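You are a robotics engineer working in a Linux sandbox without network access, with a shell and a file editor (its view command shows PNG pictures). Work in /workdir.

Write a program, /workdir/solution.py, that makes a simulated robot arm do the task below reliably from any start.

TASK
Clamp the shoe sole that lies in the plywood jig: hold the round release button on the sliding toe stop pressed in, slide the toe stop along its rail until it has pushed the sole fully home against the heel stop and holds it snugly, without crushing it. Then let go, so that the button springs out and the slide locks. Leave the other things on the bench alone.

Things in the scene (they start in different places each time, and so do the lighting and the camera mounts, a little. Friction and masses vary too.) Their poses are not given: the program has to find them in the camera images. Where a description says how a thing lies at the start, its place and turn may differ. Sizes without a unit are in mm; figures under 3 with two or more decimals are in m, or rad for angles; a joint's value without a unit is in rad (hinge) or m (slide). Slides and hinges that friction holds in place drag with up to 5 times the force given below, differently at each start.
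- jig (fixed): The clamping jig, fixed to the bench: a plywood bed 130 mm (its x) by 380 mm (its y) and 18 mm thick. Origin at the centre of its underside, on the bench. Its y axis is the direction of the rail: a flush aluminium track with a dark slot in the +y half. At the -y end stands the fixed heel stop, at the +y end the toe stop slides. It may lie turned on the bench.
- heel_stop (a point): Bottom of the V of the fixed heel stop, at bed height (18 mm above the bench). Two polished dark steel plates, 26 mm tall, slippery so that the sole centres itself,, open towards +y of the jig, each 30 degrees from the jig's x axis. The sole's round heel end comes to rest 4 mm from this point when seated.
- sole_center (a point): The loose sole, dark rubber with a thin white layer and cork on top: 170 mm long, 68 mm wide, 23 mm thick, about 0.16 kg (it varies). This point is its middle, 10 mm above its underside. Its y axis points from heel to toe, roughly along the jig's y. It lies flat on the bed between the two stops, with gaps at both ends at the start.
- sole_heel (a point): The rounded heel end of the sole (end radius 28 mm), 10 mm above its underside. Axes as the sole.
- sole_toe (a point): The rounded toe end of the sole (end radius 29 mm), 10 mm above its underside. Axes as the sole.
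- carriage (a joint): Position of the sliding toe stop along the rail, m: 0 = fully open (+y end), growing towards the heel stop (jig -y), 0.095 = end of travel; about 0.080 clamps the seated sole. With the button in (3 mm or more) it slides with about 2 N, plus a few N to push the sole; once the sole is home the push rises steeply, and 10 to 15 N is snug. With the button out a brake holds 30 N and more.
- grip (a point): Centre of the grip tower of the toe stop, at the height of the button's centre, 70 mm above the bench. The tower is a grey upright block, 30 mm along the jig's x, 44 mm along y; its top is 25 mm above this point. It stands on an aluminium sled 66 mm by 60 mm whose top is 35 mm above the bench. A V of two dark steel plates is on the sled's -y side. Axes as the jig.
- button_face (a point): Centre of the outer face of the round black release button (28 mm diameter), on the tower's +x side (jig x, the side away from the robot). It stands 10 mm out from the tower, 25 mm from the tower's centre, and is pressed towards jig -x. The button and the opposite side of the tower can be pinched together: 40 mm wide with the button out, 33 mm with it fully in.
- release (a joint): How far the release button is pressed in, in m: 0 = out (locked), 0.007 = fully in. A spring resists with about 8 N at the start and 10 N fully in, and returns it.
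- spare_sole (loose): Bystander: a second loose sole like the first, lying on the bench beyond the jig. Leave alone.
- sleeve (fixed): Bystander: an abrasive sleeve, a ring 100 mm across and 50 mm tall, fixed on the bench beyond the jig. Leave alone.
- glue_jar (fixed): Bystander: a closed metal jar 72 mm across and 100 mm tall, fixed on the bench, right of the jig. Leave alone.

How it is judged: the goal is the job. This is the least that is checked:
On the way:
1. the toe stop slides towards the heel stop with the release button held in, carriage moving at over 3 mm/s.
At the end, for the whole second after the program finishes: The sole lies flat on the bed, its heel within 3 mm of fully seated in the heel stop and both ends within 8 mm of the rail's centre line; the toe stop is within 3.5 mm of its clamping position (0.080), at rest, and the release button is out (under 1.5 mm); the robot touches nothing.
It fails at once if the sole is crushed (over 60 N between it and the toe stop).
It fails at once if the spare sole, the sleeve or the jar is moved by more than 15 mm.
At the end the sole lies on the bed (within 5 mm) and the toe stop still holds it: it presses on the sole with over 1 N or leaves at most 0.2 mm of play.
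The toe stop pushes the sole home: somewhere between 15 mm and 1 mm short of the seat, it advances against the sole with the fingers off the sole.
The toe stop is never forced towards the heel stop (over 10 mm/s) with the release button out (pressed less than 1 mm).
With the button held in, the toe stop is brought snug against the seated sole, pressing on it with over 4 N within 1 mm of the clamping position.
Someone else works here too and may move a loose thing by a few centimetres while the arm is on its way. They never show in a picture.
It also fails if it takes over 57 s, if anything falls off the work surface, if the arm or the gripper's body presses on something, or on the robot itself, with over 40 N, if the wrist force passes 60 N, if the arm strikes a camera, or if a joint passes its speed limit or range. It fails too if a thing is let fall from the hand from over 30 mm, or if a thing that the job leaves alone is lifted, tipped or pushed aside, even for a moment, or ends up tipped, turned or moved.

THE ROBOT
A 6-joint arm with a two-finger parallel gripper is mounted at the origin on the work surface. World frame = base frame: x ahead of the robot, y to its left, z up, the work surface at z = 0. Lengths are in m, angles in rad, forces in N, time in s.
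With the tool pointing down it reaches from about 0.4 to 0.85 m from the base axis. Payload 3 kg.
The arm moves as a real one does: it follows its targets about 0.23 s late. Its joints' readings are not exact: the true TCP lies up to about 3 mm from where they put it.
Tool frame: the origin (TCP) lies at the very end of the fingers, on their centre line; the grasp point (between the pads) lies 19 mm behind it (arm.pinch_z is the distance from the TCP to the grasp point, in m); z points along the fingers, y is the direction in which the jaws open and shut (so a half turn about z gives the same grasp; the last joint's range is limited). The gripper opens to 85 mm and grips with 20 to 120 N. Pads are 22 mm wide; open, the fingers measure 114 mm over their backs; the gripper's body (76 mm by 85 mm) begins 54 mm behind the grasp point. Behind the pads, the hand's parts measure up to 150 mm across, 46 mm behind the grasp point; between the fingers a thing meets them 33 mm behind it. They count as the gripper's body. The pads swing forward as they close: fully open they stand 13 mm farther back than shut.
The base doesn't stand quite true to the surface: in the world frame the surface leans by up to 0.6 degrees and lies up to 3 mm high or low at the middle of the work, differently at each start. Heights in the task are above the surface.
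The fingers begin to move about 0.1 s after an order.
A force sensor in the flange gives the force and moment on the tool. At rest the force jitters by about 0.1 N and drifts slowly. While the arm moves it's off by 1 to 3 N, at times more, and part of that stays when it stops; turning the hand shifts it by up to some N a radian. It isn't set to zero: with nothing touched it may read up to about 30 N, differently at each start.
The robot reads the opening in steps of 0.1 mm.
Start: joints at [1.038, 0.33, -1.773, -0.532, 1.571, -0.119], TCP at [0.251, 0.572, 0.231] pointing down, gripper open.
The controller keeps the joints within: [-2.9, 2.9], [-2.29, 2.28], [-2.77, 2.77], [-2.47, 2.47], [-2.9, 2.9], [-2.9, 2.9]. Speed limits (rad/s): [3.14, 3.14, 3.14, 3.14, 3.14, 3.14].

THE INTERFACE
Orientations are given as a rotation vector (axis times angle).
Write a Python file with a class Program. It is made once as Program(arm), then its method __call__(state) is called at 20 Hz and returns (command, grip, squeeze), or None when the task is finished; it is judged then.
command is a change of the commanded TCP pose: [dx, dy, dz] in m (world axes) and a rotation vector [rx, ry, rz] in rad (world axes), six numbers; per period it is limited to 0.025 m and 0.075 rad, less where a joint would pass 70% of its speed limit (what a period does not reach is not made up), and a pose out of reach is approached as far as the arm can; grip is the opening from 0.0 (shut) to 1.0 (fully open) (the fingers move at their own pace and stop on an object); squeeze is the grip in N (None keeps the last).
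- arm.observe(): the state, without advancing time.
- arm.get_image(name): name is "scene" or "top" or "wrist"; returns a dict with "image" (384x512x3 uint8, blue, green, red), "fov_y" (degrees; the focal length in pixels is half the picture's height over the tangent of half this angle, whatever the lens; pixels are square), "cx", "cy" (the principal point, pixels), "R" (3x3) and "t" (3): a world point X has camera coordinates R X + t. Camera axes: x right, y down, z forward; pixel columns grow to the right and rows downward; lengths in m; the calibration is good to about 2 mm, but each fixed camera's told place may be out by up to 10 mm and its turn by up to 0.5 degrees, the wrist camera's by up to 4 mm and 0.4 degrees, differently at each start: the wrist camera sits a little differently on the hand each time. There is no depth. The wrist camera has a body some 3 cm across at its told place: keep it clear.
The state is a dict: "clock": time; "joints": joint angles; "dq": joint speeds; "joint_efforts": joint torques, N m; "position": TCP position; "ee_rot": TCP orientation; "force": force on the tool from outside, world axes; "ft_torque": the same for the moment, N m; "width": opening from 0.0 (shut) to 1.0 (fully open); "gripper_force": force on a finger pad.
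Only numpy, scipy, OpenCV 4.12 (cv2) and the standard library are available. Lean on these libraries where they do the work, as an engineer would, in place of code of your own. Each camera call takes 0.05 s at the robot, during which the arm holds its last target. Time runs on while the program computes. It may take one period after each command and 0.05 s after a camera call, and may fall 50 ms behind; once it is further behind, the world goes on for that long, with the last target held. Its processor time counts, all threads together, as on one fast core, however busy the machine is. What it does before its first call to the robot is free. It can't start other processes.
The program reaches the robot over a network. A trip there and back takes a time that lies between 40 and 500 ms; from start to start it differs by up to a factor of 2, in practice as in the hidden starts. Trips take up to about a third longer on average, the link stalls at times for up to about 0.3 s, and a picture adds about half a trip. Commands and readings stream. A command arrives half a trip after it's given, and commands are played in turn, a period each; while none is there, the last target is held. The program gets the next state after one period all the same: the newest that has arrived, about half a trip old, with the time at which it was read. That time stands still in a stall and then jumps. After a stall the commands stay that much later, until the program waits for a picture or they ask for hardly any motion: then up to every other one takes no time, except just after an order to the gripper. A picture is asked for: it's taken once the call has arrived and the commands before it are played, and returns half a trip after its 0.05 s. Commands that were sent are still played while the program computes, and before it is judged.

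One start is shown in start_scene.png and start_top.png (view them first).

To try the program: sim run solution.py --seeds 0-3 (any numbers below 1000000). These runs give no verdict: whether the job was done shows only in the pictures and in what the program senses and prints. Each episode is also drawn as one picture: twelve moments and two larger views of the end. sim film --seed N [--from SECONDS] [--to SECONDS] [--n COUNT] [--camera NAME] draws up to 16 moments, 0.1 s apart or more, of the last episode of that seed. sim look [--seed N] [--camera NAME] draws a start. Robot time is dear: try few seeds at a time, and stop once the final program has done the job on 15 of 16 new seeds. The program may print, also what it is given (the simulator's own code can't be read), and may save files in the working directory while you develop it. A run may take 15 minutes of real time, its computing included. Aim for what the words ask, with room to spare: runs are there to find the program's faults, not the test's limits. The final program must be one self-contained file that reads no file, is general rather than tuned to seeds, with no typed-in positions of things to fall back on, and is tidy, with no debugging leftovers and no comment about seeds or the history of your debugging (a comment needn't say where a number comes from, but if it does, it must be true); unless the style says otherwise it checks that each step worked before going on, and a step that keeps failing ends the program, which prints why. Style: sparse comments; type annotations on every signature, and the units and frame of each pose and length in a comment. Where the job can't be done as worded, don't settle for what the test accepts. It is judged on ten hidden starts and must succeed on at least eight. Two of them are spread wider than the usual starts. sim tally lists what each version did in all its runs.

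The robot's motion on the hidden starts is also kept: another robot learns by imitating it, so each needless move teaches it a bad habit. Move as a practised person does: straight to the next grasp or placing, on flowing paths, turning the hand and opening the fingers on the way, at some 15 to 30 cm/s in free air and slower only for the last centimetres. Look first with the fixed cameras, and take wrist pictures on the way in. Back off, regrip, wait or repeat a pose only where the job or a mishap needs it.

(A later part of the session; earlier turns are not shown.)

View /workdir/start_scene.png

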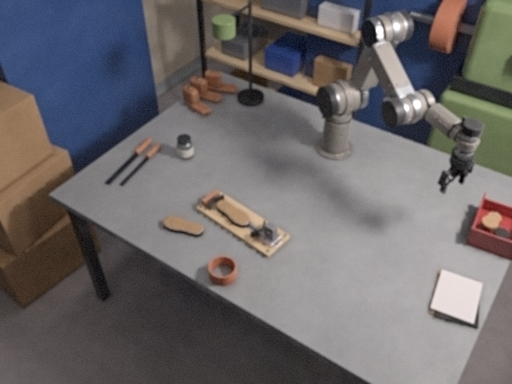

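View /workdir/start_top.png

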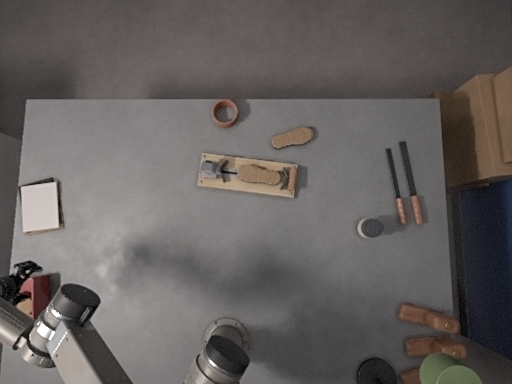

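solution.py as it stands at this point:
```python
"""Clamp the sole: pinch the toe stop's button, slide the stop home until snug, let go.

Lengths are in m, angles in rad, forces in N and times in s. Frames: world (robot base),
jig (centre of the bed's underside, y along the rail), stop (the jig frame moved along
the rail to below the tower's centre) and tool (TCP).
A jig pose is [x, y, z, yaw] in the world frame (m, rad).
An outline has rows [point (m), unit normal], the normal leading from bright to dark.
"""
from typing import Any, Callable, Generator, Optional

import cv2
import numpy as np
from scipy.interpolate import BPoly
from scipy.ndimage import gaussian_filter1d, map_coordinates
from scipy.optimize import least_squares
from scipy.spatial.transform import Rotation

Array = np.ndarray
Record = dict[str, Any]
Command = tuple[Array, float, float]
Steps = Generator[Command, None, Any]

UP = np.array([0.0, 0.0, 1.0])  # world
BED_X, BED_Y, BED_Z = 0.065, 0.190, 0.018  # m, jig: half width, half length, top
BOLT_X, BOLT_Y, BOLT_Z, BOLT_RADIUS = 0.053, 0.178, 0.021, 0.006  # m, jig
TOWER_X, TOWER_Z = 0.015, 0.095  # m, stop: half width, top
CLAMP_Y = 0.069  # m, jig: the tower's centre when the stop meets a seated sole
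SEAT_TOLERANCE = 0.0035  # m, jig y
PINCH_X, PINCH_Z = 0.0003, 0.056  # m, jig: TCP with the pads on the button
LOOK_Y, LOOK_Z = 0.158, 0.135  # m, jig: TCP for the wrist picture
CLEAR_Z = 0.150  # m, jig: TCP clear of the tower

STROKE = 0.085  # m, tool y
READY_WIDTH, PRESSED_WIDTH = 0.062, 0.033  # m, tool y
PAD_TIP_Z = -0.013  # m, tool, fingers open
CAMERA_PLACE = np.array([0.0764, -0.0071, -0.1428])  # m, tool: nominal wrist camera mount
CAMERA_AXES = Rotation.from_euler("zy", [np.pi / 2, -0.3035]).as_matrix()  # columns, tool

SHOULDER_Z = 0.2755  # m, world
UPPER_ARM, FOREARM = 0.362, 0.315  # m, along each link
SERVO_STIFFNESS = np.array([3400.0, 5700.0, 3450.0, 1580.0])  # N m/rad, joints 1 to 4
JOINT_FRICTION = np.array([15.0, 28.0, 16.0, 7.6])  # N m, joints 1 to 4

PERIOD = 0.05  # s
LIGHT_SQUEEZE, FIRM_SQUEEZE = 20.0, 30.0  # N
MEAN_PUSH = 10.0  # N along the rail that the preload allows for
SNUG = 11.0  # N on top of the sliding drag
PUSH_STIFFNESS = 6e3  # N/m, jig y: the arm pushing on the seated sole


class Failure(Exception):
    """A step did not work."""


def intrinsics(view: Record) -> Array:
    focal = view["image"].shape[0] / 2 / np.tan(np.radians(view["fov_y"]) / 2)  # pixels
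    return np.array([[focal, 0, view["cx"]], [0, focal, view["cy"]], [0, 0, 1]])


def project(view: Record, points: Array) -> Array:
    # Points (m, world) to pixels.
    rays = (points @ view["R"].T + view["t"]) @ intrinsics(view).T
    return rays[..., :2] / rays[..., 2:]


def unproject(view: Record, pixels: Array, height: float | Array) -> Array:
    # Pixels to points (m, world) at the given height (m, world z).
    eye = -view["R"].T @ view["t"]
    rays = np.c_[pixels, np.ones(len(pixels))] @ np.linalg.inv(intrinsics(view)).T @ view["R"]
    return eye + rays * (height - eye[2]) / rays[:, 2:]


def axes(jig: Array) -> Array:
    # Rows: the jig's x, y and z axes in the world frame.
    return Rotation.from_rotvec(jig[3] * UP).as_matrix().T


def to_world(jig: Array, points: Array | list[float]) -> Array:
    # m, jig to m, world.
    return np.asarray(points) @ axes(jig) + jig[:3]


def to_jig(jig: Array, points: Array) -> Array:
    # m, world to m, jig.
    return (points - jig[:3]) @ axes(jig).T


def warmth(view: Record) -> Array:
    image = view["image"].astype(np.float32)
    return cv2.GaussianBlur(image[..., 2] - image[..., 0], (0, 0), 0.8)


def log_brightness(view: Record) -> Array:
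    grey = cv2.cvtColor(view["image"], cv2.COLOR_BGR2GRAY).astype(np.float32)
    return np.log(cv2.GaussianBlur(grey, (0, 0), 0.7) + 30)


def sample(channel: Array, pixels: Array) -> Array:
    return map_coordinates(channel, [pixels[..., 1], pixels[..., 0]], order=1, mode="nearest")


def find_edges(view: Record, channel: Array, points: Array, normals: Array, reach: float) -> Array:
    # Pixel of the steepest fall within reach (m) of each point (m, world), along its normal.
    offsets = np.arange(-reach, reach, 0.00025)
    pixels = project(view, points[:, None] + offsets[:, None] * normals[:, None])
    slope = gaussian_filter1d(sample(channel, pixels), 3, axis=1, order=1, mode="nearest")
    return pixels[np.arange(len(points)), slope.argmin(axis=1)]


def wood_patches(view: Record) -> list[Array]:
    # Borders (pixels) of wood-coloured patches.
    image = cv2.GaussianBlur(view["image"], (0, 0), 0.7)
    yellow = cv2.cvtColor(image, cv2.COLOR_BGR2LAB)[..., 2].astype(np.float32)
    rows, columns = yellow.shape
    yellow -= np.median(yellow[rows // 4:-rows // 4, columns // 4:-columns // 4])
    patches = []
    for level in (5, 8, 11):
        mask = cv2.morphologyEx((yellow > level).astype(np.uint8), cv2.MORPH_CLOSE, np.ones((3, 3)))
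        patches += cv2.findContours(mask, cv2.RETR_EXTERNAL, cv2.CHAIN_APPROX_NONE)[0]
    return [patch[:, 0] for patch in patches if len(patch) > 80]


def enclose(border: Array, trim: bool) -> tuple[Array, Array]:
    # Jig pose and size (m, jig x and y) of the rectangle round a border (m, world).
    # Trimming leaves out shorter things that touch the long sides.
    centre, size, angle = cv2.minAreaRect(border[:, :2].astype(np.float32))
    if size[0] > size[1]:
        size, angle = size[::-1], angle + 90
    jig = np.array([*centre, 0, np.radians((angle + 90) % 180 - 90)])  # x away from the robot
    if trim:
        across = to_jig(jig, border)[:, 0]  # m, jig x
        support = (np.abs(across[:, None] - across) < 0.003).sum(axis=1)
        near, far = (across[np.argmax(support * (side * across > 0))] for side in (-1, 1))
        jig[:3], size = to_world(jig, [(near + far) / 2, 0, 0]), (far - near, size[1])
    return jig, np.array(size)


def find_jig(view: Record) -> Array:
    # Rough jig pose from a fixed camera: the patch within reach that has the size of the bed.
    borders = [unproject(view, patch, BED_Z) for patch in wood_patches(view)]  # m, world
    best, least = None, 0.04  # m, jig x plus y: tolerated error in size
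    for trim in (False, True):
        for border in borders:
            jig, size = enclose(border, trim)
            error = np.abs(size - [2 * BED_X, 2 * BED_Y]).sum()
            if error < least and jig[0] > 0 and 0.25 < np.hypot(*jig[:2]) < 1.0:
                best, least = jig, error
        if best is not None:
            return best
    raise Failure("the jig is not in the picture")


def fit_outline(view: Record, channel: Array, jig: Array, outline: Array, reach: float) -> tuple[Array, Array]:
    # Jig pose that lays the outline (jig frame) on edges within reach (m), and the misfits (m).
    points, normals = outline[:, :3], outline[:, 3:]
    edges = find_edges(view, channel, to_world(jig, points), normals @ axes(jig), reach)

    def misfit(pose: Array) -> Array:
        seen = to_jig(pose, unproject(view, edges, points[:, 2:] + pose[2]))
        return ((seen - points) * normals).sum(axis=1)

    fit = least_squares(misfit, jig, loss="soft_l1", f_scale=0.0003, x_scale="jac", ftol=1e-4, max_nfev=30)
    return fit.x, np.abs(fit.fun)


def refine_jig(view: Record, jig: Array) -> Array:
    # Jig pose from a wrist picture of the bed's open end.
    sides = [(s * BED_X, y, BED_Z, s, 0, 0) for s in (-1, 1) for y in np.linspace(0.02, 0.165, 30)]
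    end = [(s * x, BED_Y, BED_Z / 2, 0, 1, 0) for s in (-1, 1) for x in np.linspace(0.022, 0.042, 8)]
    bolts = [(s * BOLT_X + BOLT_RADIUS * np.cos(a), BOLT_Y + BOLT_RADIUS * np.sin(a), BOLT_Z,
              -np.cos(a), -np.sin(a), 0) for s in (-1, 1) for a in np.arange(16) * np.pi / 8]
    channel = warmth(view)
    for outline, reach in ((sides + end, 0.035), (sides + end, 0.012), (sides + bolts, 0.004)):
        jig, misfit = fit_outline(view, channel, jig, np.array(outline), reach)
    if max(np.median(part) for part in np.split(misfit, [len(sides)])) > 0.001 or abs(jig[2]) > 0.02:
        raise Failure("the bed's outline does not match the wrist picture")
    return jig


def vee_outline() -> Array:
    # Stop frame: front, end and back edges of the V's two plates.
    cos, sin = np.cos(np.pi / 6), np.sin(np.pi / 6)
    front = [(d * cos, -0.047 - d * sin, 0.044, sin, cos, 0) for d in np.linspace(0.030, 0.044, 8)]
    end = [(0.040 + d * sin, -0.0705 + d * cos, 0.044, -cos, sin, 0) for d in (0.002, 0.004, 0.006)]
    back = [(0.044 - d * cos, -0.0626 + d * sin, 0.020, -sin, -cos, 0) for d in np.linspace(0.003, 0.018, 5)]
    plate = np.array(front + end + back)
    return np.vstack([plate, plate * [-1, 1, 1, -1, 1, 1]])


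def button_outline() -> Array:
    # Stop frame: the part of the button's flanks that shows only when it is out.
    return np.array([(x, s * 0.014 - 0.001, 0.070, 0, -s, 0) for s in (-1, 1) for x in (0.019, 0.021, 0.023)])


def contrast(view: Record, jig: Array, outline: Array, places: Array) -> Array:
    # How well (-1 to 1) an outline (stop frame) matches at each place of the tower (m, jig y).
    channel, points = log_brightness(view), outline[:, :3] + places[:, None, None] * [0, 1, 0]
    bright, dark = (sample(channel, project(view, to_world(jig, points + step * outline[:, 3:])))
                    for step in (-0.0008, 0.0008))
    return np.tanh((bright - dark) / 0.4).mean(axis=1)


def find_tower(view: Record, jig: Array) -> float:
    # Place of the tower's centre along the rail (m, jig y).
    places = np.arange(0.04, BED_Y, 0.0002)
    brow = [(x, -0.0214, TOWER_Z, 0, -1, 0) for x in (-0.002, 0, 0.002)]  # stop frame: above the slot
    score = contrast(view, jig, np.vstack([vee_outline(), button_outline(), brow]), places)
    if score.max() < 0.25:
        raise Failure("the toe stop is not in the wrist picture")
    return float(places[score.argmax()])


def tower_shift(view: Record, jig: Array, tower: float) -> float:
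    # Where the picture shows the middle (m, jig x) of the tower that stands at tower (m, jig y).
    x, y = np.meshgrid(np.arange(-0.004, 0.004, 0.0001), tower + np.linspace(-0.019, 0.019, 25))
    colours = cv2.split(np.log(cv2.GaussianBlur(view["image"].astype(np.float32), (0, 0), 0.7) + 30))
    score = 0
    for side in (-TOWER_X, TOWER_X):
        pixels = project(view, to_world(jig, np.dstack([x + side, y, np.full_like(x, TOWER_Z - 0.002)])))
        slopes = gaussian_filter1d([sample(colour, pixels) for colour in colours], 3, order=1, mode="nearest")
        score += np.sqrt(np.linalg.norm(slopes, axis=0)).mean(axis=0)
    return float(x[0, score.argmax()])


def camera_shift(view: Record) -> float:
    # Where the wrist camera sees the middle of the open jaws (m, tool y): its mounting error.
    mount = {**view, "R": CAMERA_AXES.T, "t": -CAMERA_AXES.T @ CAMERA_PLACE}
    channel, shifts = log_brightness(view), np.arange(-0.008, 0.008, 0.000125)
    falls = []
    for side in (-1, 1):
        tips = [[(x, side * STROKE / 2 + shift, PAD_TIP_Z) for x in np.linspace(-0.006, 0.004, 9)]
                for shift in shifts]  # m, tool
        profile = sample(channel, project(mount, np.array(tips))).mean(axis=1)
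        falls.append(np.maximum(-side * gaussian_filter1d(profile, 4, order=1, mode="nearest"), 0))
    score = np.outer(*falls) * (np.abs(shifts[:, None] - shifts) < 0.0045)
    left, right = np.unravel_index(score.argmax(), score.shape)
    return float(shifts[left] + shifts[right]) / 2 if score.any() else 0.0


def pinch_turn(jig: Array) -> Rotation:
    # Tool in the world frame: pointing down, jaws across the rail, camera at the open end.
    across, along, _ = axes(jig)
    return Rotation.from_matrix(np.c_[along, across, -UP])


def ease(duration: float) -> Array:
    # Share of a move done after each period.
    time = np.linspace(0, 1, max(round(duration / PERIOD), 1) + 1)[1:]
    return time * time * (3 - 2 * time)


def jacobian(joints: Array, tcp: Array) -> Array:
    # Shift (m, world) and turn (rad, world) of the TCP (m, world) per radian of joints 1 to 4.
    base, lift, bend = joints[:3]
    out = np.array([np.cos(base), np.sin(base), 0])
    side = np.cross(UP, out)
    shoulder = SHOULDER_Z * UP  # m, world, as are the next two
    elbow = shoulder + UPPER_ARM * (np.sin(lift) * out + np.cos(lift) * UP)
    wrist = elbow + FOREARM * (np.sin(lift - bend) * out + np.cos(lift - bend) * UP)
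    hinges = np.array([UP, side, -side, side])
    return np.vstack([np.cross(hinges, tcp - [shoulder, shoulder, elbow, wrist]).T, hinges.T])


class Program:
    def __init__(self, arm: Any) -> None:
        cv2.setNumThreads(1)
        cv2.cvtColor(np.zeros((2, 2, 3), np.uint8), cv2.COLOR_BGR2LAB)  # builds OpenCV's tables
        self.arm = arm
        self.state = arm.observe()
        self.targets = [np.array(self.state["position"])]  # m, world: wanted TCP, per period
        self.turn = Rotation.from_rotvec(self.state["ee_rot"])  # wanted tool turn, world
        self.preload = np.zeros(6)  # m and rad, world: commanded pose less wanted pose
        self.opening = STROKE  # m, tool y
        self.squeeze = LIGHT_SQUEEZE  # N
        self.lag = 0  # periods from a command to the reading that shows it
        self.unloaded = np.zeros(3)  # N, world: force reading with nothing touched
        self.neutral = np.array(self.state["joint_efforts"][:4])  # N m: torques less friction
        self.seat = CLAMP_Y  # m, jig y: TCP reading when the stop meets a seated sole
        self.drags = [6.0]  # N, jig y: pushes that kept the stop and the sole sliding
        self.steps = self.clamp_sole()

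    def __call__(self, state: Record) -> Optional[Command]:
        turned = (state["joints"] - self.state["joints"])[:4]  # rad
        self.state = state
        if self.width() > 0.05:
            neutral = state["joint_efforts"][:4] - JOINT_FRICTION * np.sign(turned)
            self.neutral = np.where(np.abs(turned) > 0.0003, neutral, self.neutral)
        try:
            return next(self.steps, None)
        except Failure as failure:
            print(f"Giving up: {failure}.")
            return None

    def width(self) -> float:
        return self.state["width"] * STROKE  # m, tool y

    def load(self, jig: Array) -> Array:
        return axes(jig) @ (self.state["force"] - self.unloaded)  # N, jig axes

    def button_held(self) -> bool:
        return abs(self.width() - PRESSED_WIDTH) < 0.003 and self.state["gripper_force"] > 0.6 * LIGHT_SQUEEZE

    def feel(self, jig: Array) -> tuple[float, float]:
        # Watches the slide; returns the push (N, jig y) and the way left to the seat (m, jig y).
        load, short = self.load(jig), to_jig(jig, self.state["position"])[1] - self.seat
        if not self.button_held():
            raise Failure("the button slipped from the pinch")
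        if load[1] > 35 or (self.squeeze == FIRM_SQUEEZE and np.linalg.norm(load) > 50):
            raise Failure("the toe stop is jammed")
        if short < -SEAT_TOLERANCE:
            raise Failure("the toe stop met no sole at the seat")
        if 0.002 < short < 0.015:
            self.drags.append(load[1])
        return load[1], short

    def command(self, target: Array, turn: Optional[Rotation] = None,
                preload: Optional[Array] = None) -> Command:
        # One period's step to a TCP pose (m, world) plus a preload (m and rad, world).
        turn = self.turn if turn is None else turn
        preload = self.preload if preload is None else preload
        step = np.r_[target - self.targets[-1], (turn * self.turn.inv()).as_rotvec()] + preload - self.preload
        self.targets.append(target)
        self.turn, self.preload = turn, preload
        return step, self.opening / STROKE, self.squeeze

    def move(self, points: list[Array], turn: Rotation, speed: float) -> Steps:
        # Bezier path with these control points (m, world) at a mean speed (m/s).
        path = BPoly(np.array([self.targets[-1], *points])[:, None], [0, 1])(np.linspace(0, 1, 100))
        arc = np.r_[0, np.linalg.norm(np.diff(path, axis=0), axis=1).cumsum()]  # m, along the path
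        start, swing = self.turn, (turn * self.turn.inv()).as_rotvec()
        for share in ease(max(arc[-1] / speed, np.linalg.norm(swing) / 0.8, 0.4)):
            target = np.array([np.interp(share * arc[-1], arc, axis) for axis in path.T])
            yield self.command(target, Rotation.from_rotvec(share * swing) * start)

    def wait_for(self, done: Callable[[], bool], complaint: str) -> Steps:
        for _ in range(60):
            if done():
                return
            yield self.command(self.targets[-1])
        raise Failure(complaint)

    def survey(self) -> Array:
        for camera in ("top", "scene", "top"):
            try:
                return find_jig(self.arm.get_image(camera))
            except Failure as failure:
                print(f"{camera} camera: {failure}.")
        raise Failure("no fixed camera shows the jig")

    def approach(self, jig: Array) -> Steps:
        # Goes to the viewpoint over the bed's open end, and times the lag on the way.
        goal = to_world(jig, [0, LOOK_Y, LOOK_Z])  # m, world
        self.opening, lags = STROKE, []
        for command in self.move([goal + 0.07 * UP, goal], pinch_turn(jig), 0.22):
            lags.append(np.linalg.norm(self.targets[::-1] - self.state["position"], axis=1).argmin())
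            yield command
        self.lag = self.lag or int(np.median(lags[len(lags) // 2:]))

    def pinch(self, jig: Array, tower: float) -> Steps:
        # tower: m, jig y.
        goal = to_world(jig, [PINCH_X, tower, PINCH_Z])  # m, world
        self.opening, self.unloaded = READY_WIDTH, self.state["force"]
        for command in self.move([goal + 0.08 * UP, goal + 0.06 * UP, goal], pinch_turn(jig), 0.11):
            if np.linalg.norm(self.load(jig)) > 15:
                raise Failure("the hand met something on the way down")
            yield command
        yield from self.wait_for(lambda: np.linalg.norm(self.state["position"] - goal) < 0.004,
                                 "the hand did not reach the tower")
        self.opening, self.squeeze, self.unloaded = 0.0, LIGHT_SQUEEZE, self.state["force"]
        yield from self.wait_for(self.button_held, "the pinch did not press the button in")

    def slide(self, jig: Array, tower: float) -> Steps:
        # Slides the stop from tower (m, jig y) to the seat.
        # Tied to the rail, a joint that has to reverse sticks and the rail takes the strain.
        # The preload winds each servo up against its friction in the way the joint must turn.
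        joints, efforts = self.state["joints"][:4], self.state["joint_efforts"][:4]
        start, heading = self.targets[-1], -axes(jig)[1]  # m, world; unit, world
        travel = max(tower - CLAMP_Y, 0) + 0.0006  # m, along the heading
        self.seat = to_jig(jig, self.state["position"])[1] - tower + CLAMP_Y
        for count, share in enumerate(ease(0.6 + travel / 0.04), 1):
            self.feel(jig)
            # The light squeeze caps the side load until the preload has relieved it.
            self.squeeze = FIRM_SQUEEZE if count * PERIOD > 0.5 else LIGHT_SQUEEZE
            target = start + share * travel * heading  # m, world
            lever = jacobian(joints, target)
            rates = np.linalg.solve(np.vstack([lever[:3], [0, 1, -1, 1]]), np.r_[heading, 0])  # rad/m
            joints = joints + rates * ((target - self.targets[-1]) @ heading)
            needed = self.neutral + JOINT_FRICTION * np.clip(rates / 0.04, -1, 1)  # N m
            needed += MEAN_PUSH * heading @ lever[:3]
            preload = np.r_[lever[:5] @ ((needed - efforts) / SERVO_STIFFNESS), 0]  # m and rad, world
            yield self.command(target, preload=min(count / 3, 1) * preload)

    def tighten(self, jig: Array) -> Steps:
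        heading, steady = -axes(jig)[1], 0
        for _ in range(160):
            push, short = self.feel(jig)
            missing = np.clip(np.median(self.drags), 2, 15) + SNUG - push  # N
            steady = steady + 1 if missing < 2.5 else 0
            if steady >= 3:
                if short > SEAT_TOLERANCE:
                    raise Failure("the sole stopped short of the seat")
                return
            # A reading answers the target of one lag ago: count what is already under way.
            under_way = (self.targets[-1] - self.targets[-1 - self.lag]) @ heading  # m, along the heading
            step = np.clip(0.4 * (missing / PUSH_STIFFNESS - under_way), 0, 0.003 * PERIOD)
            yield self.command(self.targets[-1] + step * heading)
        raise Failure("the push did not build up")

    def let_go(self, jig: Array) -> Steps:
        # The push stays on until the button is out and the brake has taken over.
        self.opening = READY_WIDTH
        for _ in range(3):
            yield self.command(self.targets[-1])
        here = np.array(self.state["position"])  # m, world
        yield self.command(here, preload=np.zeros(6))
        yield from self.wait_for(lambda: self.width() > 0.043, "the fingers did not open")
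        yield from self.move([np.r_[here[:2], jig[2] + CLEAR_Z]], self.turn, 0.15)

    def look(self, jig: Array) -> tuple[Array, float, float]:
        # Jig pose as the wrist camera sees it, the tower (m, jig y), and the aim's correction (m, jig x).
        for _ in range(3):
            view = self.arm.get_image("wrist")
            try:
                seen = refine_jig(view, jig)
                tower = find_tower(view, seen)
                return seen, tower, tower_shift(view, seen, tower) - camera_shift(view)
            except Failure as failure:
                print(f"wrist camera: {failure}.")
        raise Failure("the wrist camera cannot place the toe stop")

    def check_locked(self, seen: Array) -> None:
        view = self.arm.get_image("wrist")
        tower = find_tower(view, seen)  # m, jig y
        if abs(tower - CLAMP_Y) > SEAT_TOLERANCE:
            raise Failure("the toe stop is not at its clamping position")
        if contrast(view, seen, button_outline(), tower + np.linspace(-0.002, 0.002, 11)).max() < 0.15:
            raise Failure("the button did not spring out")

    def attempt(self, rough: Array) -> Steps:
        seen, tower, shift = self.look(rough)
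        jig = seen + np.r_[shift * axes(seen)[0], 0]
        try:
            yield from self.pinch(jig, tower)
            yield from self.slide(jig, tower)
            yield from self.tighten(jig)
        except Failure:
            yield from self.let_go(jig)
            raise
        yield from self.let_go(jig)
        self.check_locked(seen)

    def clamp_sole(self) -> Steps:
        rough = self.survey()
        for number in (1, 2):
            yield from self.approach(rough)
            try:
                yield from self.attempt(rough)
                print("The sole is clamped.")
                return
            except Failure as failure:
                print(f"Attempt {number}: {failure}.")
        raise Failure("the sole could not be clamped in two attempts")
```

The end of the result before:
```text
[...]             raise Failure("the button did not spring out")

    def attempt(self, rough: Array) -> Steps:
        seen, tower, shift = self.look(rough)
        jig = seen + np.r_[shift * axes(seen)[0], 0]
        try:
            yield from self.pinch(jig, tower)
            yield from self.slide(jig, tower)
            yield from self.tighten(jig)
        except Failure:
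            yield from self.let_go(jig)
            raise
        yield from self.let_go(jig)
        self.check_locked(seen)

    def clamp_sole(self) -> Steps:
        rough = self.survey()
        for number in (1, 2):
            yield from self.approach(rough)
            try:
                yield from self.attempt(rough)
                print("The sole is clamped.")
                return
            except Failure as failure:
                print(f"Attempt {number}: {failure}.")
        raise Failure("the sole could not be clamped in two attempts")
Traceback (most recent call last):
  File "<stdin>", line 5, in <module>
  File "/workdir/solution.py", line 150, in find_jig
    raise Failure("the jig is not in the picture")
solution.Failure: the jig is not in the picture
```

```bash
cd /workdir; python3 - <<'E'
s=open('solution.py').read()
def rep(a,b):
    global s
    assert s.count(a)==1,a;s=s.replace(a,b)
def note(a,c): rep(a+"\n",a+"  # "+c+"\n")
rep("score.max() < 0.25","score.max() < 0.2")
rep("goal + 0.08 * UP, goal + 0.06 * UP","goal + 0.06 * UP, goal + 0.045 * UP")
note('eye = -view["R"].T @ view["t"]',"m, world")
note("np.arange(-reach, reach, 0.00025)","m, along the normal")
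note("np.arange(0.04, BED_Y, 0.0002)","m, jig y")
rep("    # Jig pose from a wrist picture of the bed's open end.","    # Jig pose from a wrist picture of the bed's open end; outlines in m, jig.")
rep("# Stop frame: front","# m, stop: front");rep("# Stop frame: the part","# m, stop: the part");rep("# stop frame: above","# m, stop: above")
rep("    # Tool in the world frame: pointing","    # Tool turn (world): pointing")
rep("    def survey(self) -> Array:\n","    def survey(self) -> Array:\n        # Rough jig pose (m and rad, world).\n")
note("jig = seen + np.r_[shift * axes(seen)[0], 0]","m and rad, world: jig pose to aim by")
rep("""                    raise Failure("the sole stopped short of the seat")
""","""                    raise Failure("the sole stopped short of the seat")
                print(f"Snug: pushing with {push:.1f} N, {SNUG - missing:.1f} N over the sliding drag.")
""")
open('solution.py','w').write(s)
E
sim run solution.py --seeds 200-207 | tee fin.txt
```

```text
seed 200: ran (11.95 s)
  peaks (forces smoothed over 0.04 s; joint_speed as a share of its limit): {'wrist_N': 26.4, 'joint_speed': 0.22}
  printed:
    Snug: pushing with 15.1 N, 9.1 N over the sliding drag.
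    The sole is clamped.
seed 201: ran (11.86 s)
  peaks (forces smoothed over 0.04 s; joint_speed as a share of its limit): {'wrist_N': 27.49, 'joint_speed': 0.29}
  printed:
    Snug: pushing with 15.0 N, 8.7 N over the sliding drag.
    The sole is clamped.
seed 202: ran (11.34 s)
  peaks (forces smoothed over 0.04 s; joint_speed as a share of its limit): {'wrist_N': 25.34, 'joint_speed': 0.31}
  printed:
    Snug: pushing with 14.9 N, 8.6 N over the sliding drag.
    The sole is clamped.
seed 203: ran (11.66 s)
  peaks (forces smoothed over 0.04 s; joint_speed as a share of its limit): {'wrist_N': 18.57, 'joint_speed': 0.24}
  printed:
    Snug: pushing with 17.6 N, 9.6 N over the sliding drag.
    The sole is clamped.
seed 204: ran (9.39 s)
  peaks (forces smoothed over 0.04 s; joint_speed as a share of its limit): {'wrist_N': 34.47, 'joint_speed': 0.23}
  printed:
    Snug: pushing with 14.7 N, 11.6 N over the sliding drag.
    The sole is clamped.
seed 205: ran (11.37 s)
  peaks (forces smoothed over 0.04 s; joint_speed as a share of its limit): {'wrist_N': 31.33, 'joint_speed': 0.2}
  printed:
    Snug: pushing with 14.4 N, 10.1 N over the sliding drag.
    The sole is clamped.
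seed 206: ran (11.35 s)
  peaks (forces smoothed over 0.04 s; joint_speed as a share of its limit): {'wrist_N': 24.37, 'joint_speed': 0.24}
  printed:
    Snug: pushing with 15.6 N, 9.4 N over the sliding drag.
    The sole is clamped.
seed 207: ran (11.36 s)
  peaks (forces smoothed over 0.04 s; joint_speed as a share of its limit): {'wrist_N': 16.8, 'joint_speed': 0.29}
  printed:
    Snug: pushing with 16.3 N, 9.1 N over the sliding drag.
    The sole is clamped.
seed 200 drawn, picture: /workdir/pics/film_36_200.png
seed 201 drawn, picture: /workdir/pics/film_36_201.png
seed 202 drawn, picture: /workdir/pics/film_36_202.png
seed 203 drawn, picture: /workdir/pics/film_36_203.png
seed 204 drawn, picture: /workdir/pics/film_36_204.png
seed 205 drawn, picture: /workdir/pics/film_36_205.png
seed 206 drawn, picture: /workdir/pics/film_36_206.png
seed 207 drawn, picture: /workdir/pics/film_36_207.png
8 run
```

```bash
cd /workdir; sim run solution.py --seeds 208-215 | tee -a fin.txt | grep -v drawn; python3 - <<'E'
import cv2,re,numpy as np
T=[]
for p in re.findall(r'/workdir/pics/\S+png',open('fin.txt').read()):
    im=cv2.imread(p);T.append(np.vstack([im[825:1100,120:500],cv2.resize(im[800:990,770:1010],(380,300),interpolation=2)]))
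for k in(0,1): cv2.imwrite(f'end{k}.png',np.vstack([np.hstack(T[8*k+i:8*k+i+4]) for i in(0,4)]))
E
sim tally
```

View /workdir/end0.png

View /workdir/end1.png

```text
seed 208: ran (10.92 s)
  peaks (forces smoothed over 0.04 s; joint_speed as a share of its limit): {'wrist_N': 29.55, 'joint_speed': 0.3}
  printed:
    Snug: pushing with 15.3 N, 8.5 N over the sliding drag.
    The sole is clamped.
seed 209: ran (11.16 s)
  peaks (forces smoothed over 0.04 s; joint_speed as a share of its limit): {'wrist_N': 22.23, 'joint_speed': 0.18}
  printed:
    Snug: pushing with 17.1 N, 11.1 N over the sliding drag.
    The sole is clamped.
seed 210: ran (10.53 s)
  peaks (forces smoothed over 0.04 s; joint_speed as a share of its limit): {'wrist_N': 28.04, 'joint_speed': 0.31}
  printed:
    Snug: pushing with 13.2 N, 9.6 N over the sliding drag.
    The sole is clamped.
seed 211: ran (11.42 s)
  peaks (forces smoothed over 0.04 s; joint_speed as a share of its limit): {'wrist_N': 19.8, 'joint_speed': 0.3}
  printed:
    Snug: pushing with 12.3 N, 9.9 N over the sliding drag.
    The sole is clamped.
seed 212: ran (11.04 s)
  peaks (forces smoothed over 0.04 s; joint_speed as a share of its limit): {'wrist_N': 52.14, 'joint_speed': 0.34}
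  printed:
    Snug: pushing with 18.3 N, 10.7 N over the sliding drag.
    The sole is clamped.
seed 213: ran (11.57 s)
  peaks (forces smoothed over 0.04 s; joint_speed as a share of its limit): {'wrist_N': 37.11, 'joint_speed': 0.23}
  printed:
    Snug: pushing with 12.7 N, 9.1 N over the sliding drag.
    The sole is clamped.
seed 214: ran (11.01 s)
  peaks (forces smoothed over 0.04 s; joint_speed as a share of its limit): {'wrist_N': 25.53, 'joint_speed': 0.33}
  printed:
    Snug: pushing with 16.9 N, 14.2 N over the sliding drag.
    The sole is clamped.
seed 215: ran (10.55 s)
  peaks (forces smoothed over 0.04 s; joint_speed as a share of its limit): {'wrist_N': 37.58, 'joint_speed': 0.33}
  printed:
    Snug: pushing with 19.1 N, 10.4 N over the sliding drag.
    The sole is clamped.
8 run
version 1, probe0.py: 2 runs, on seeds 0-1; peak wrist force 0 N, highest fall 0 mm, largest shift of a thing to be left alone 0 mm
version 2, probe1.py: 4 runs, on seeds 0-3; peak wrist force 1 N, highest fall 0 mm, largest shift of a thing to be left alone 0 mm
version 3, probe2.py: 2 runs, on seeds 4-5; peak wrist force 61 N, highest fall 0 mm, largest shift of a thing to be left alone 0 mm
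version 4, dev.py: 2 runs, on seeds 4-5; peak wrist force 60 N, highest fall 0 mm, largest shift of a thing to be left alone 0 mm
version 5, dev.py: 2 runs, on seeds 1,4; peak wrist force 47 N, highest fall 0 mm, largest shift of a thing to be left alone 0 mm
version 6, dev.py: 6 runs, on seeds 5-10; peak wrist force 46 N, highest fall 0 mm, largest shift of a thing to be left alone 0 mm
version 7, dev.py: 6 runs, on seeds 5-6,10-13; peak wrist force 32 N, highest fall 0 mm, largest shift of a thing to be left alone 0 mm
version 8, dev.py: 3 runs, on seeds 106,115,138; peak wrist force 43 N, highest fall 0 mm, largest shift of a thing to be left alone 0 mm
version 9, shove.py: 1 runs, on seeds 6; peak wrist force 18 N, highest fall 0 mm, largest shift of a thing to be left alone 0 mm
version 10, solution.py as it stands: 16 runs, on seeds 200-215; peak wrist force 52 N, highest fall 0 mm, largest shift of a thing to be left alone 0 mm
```

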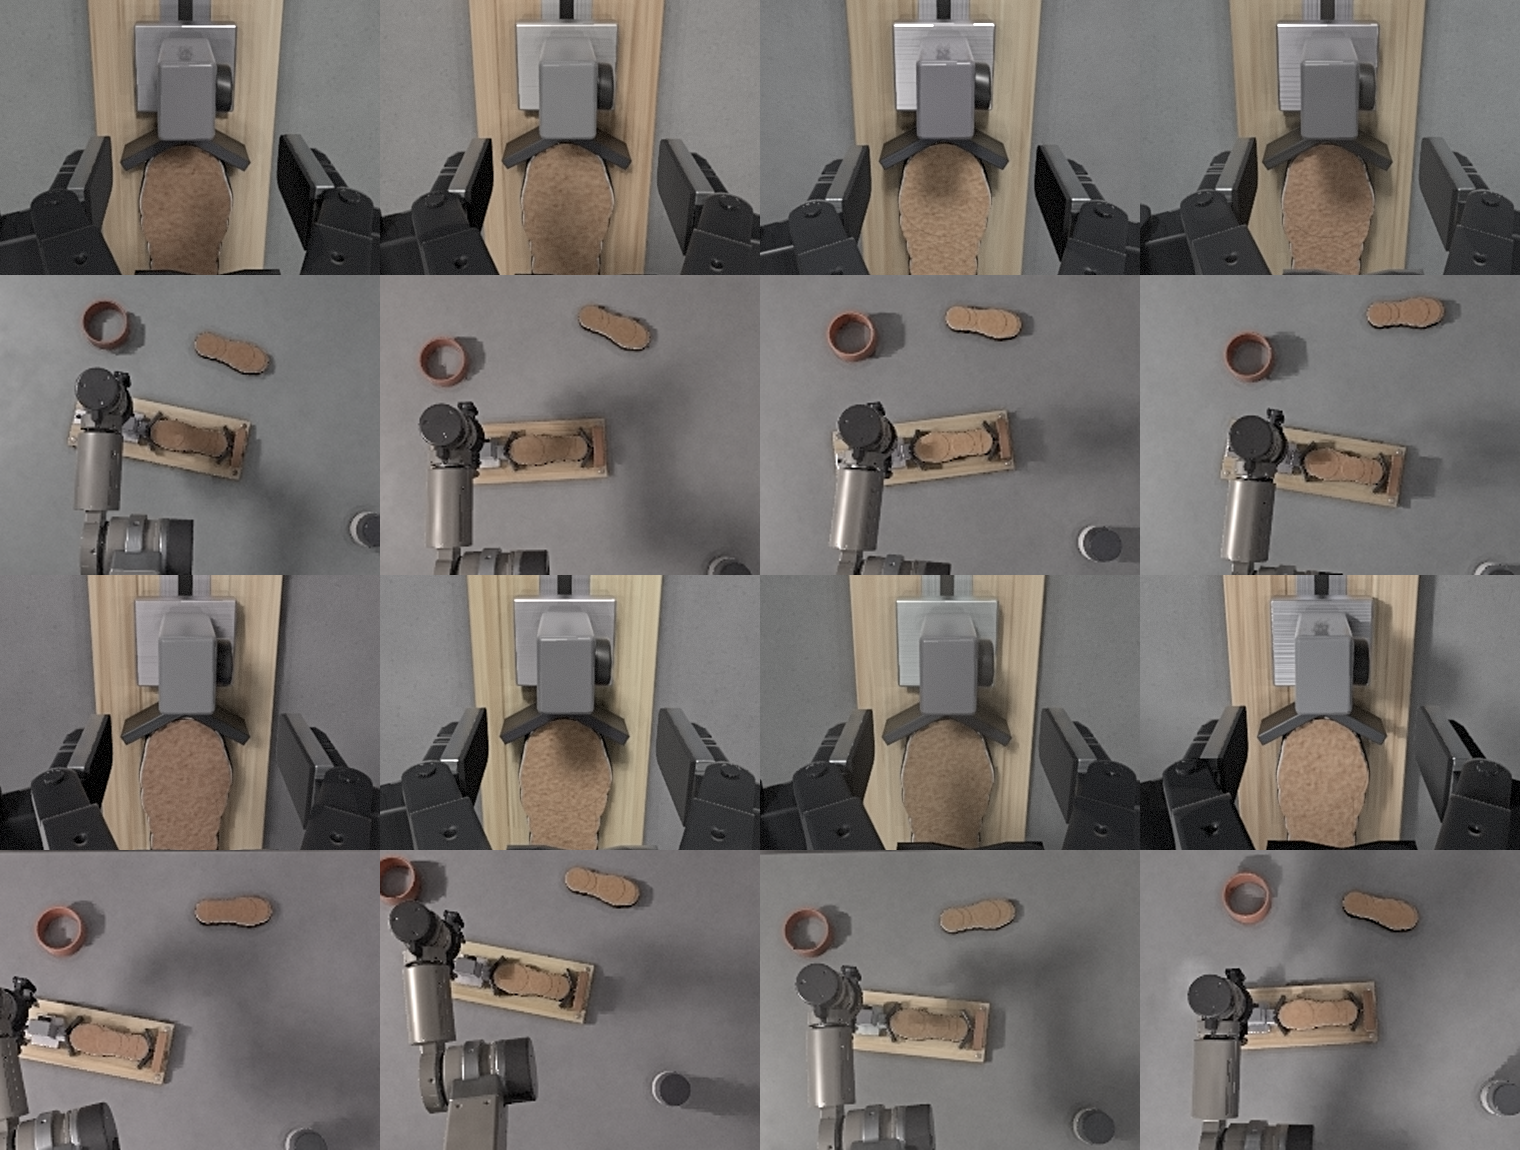

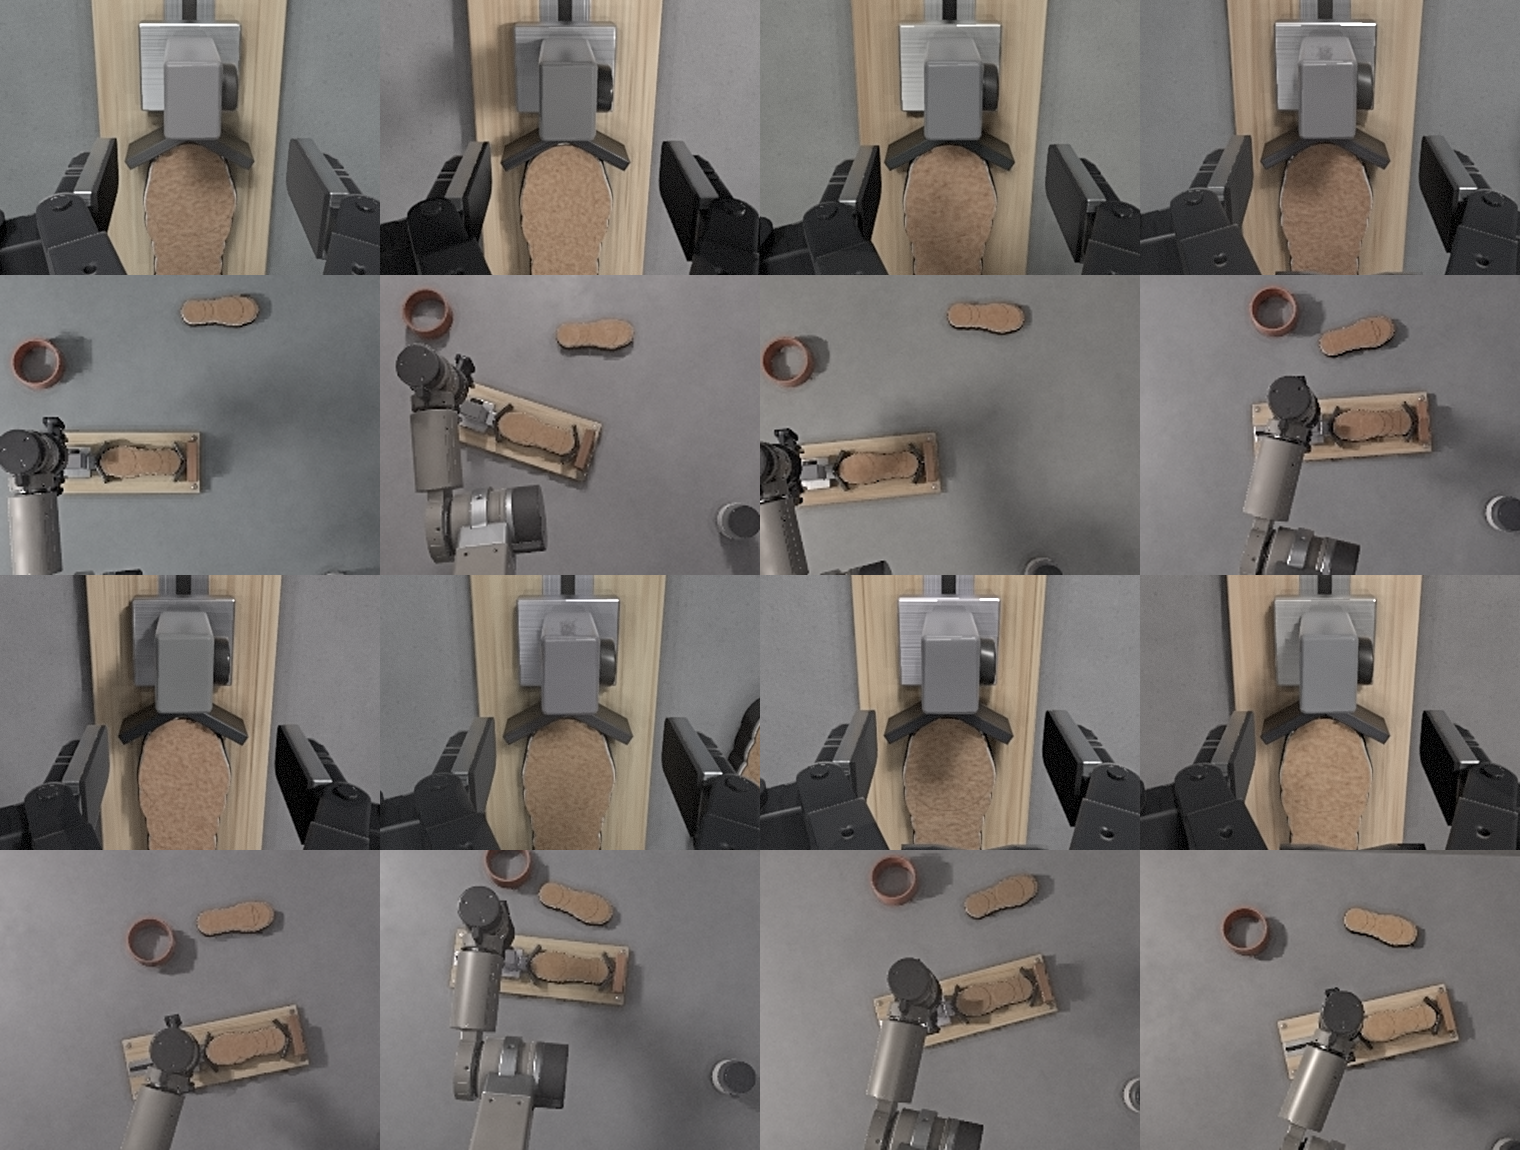

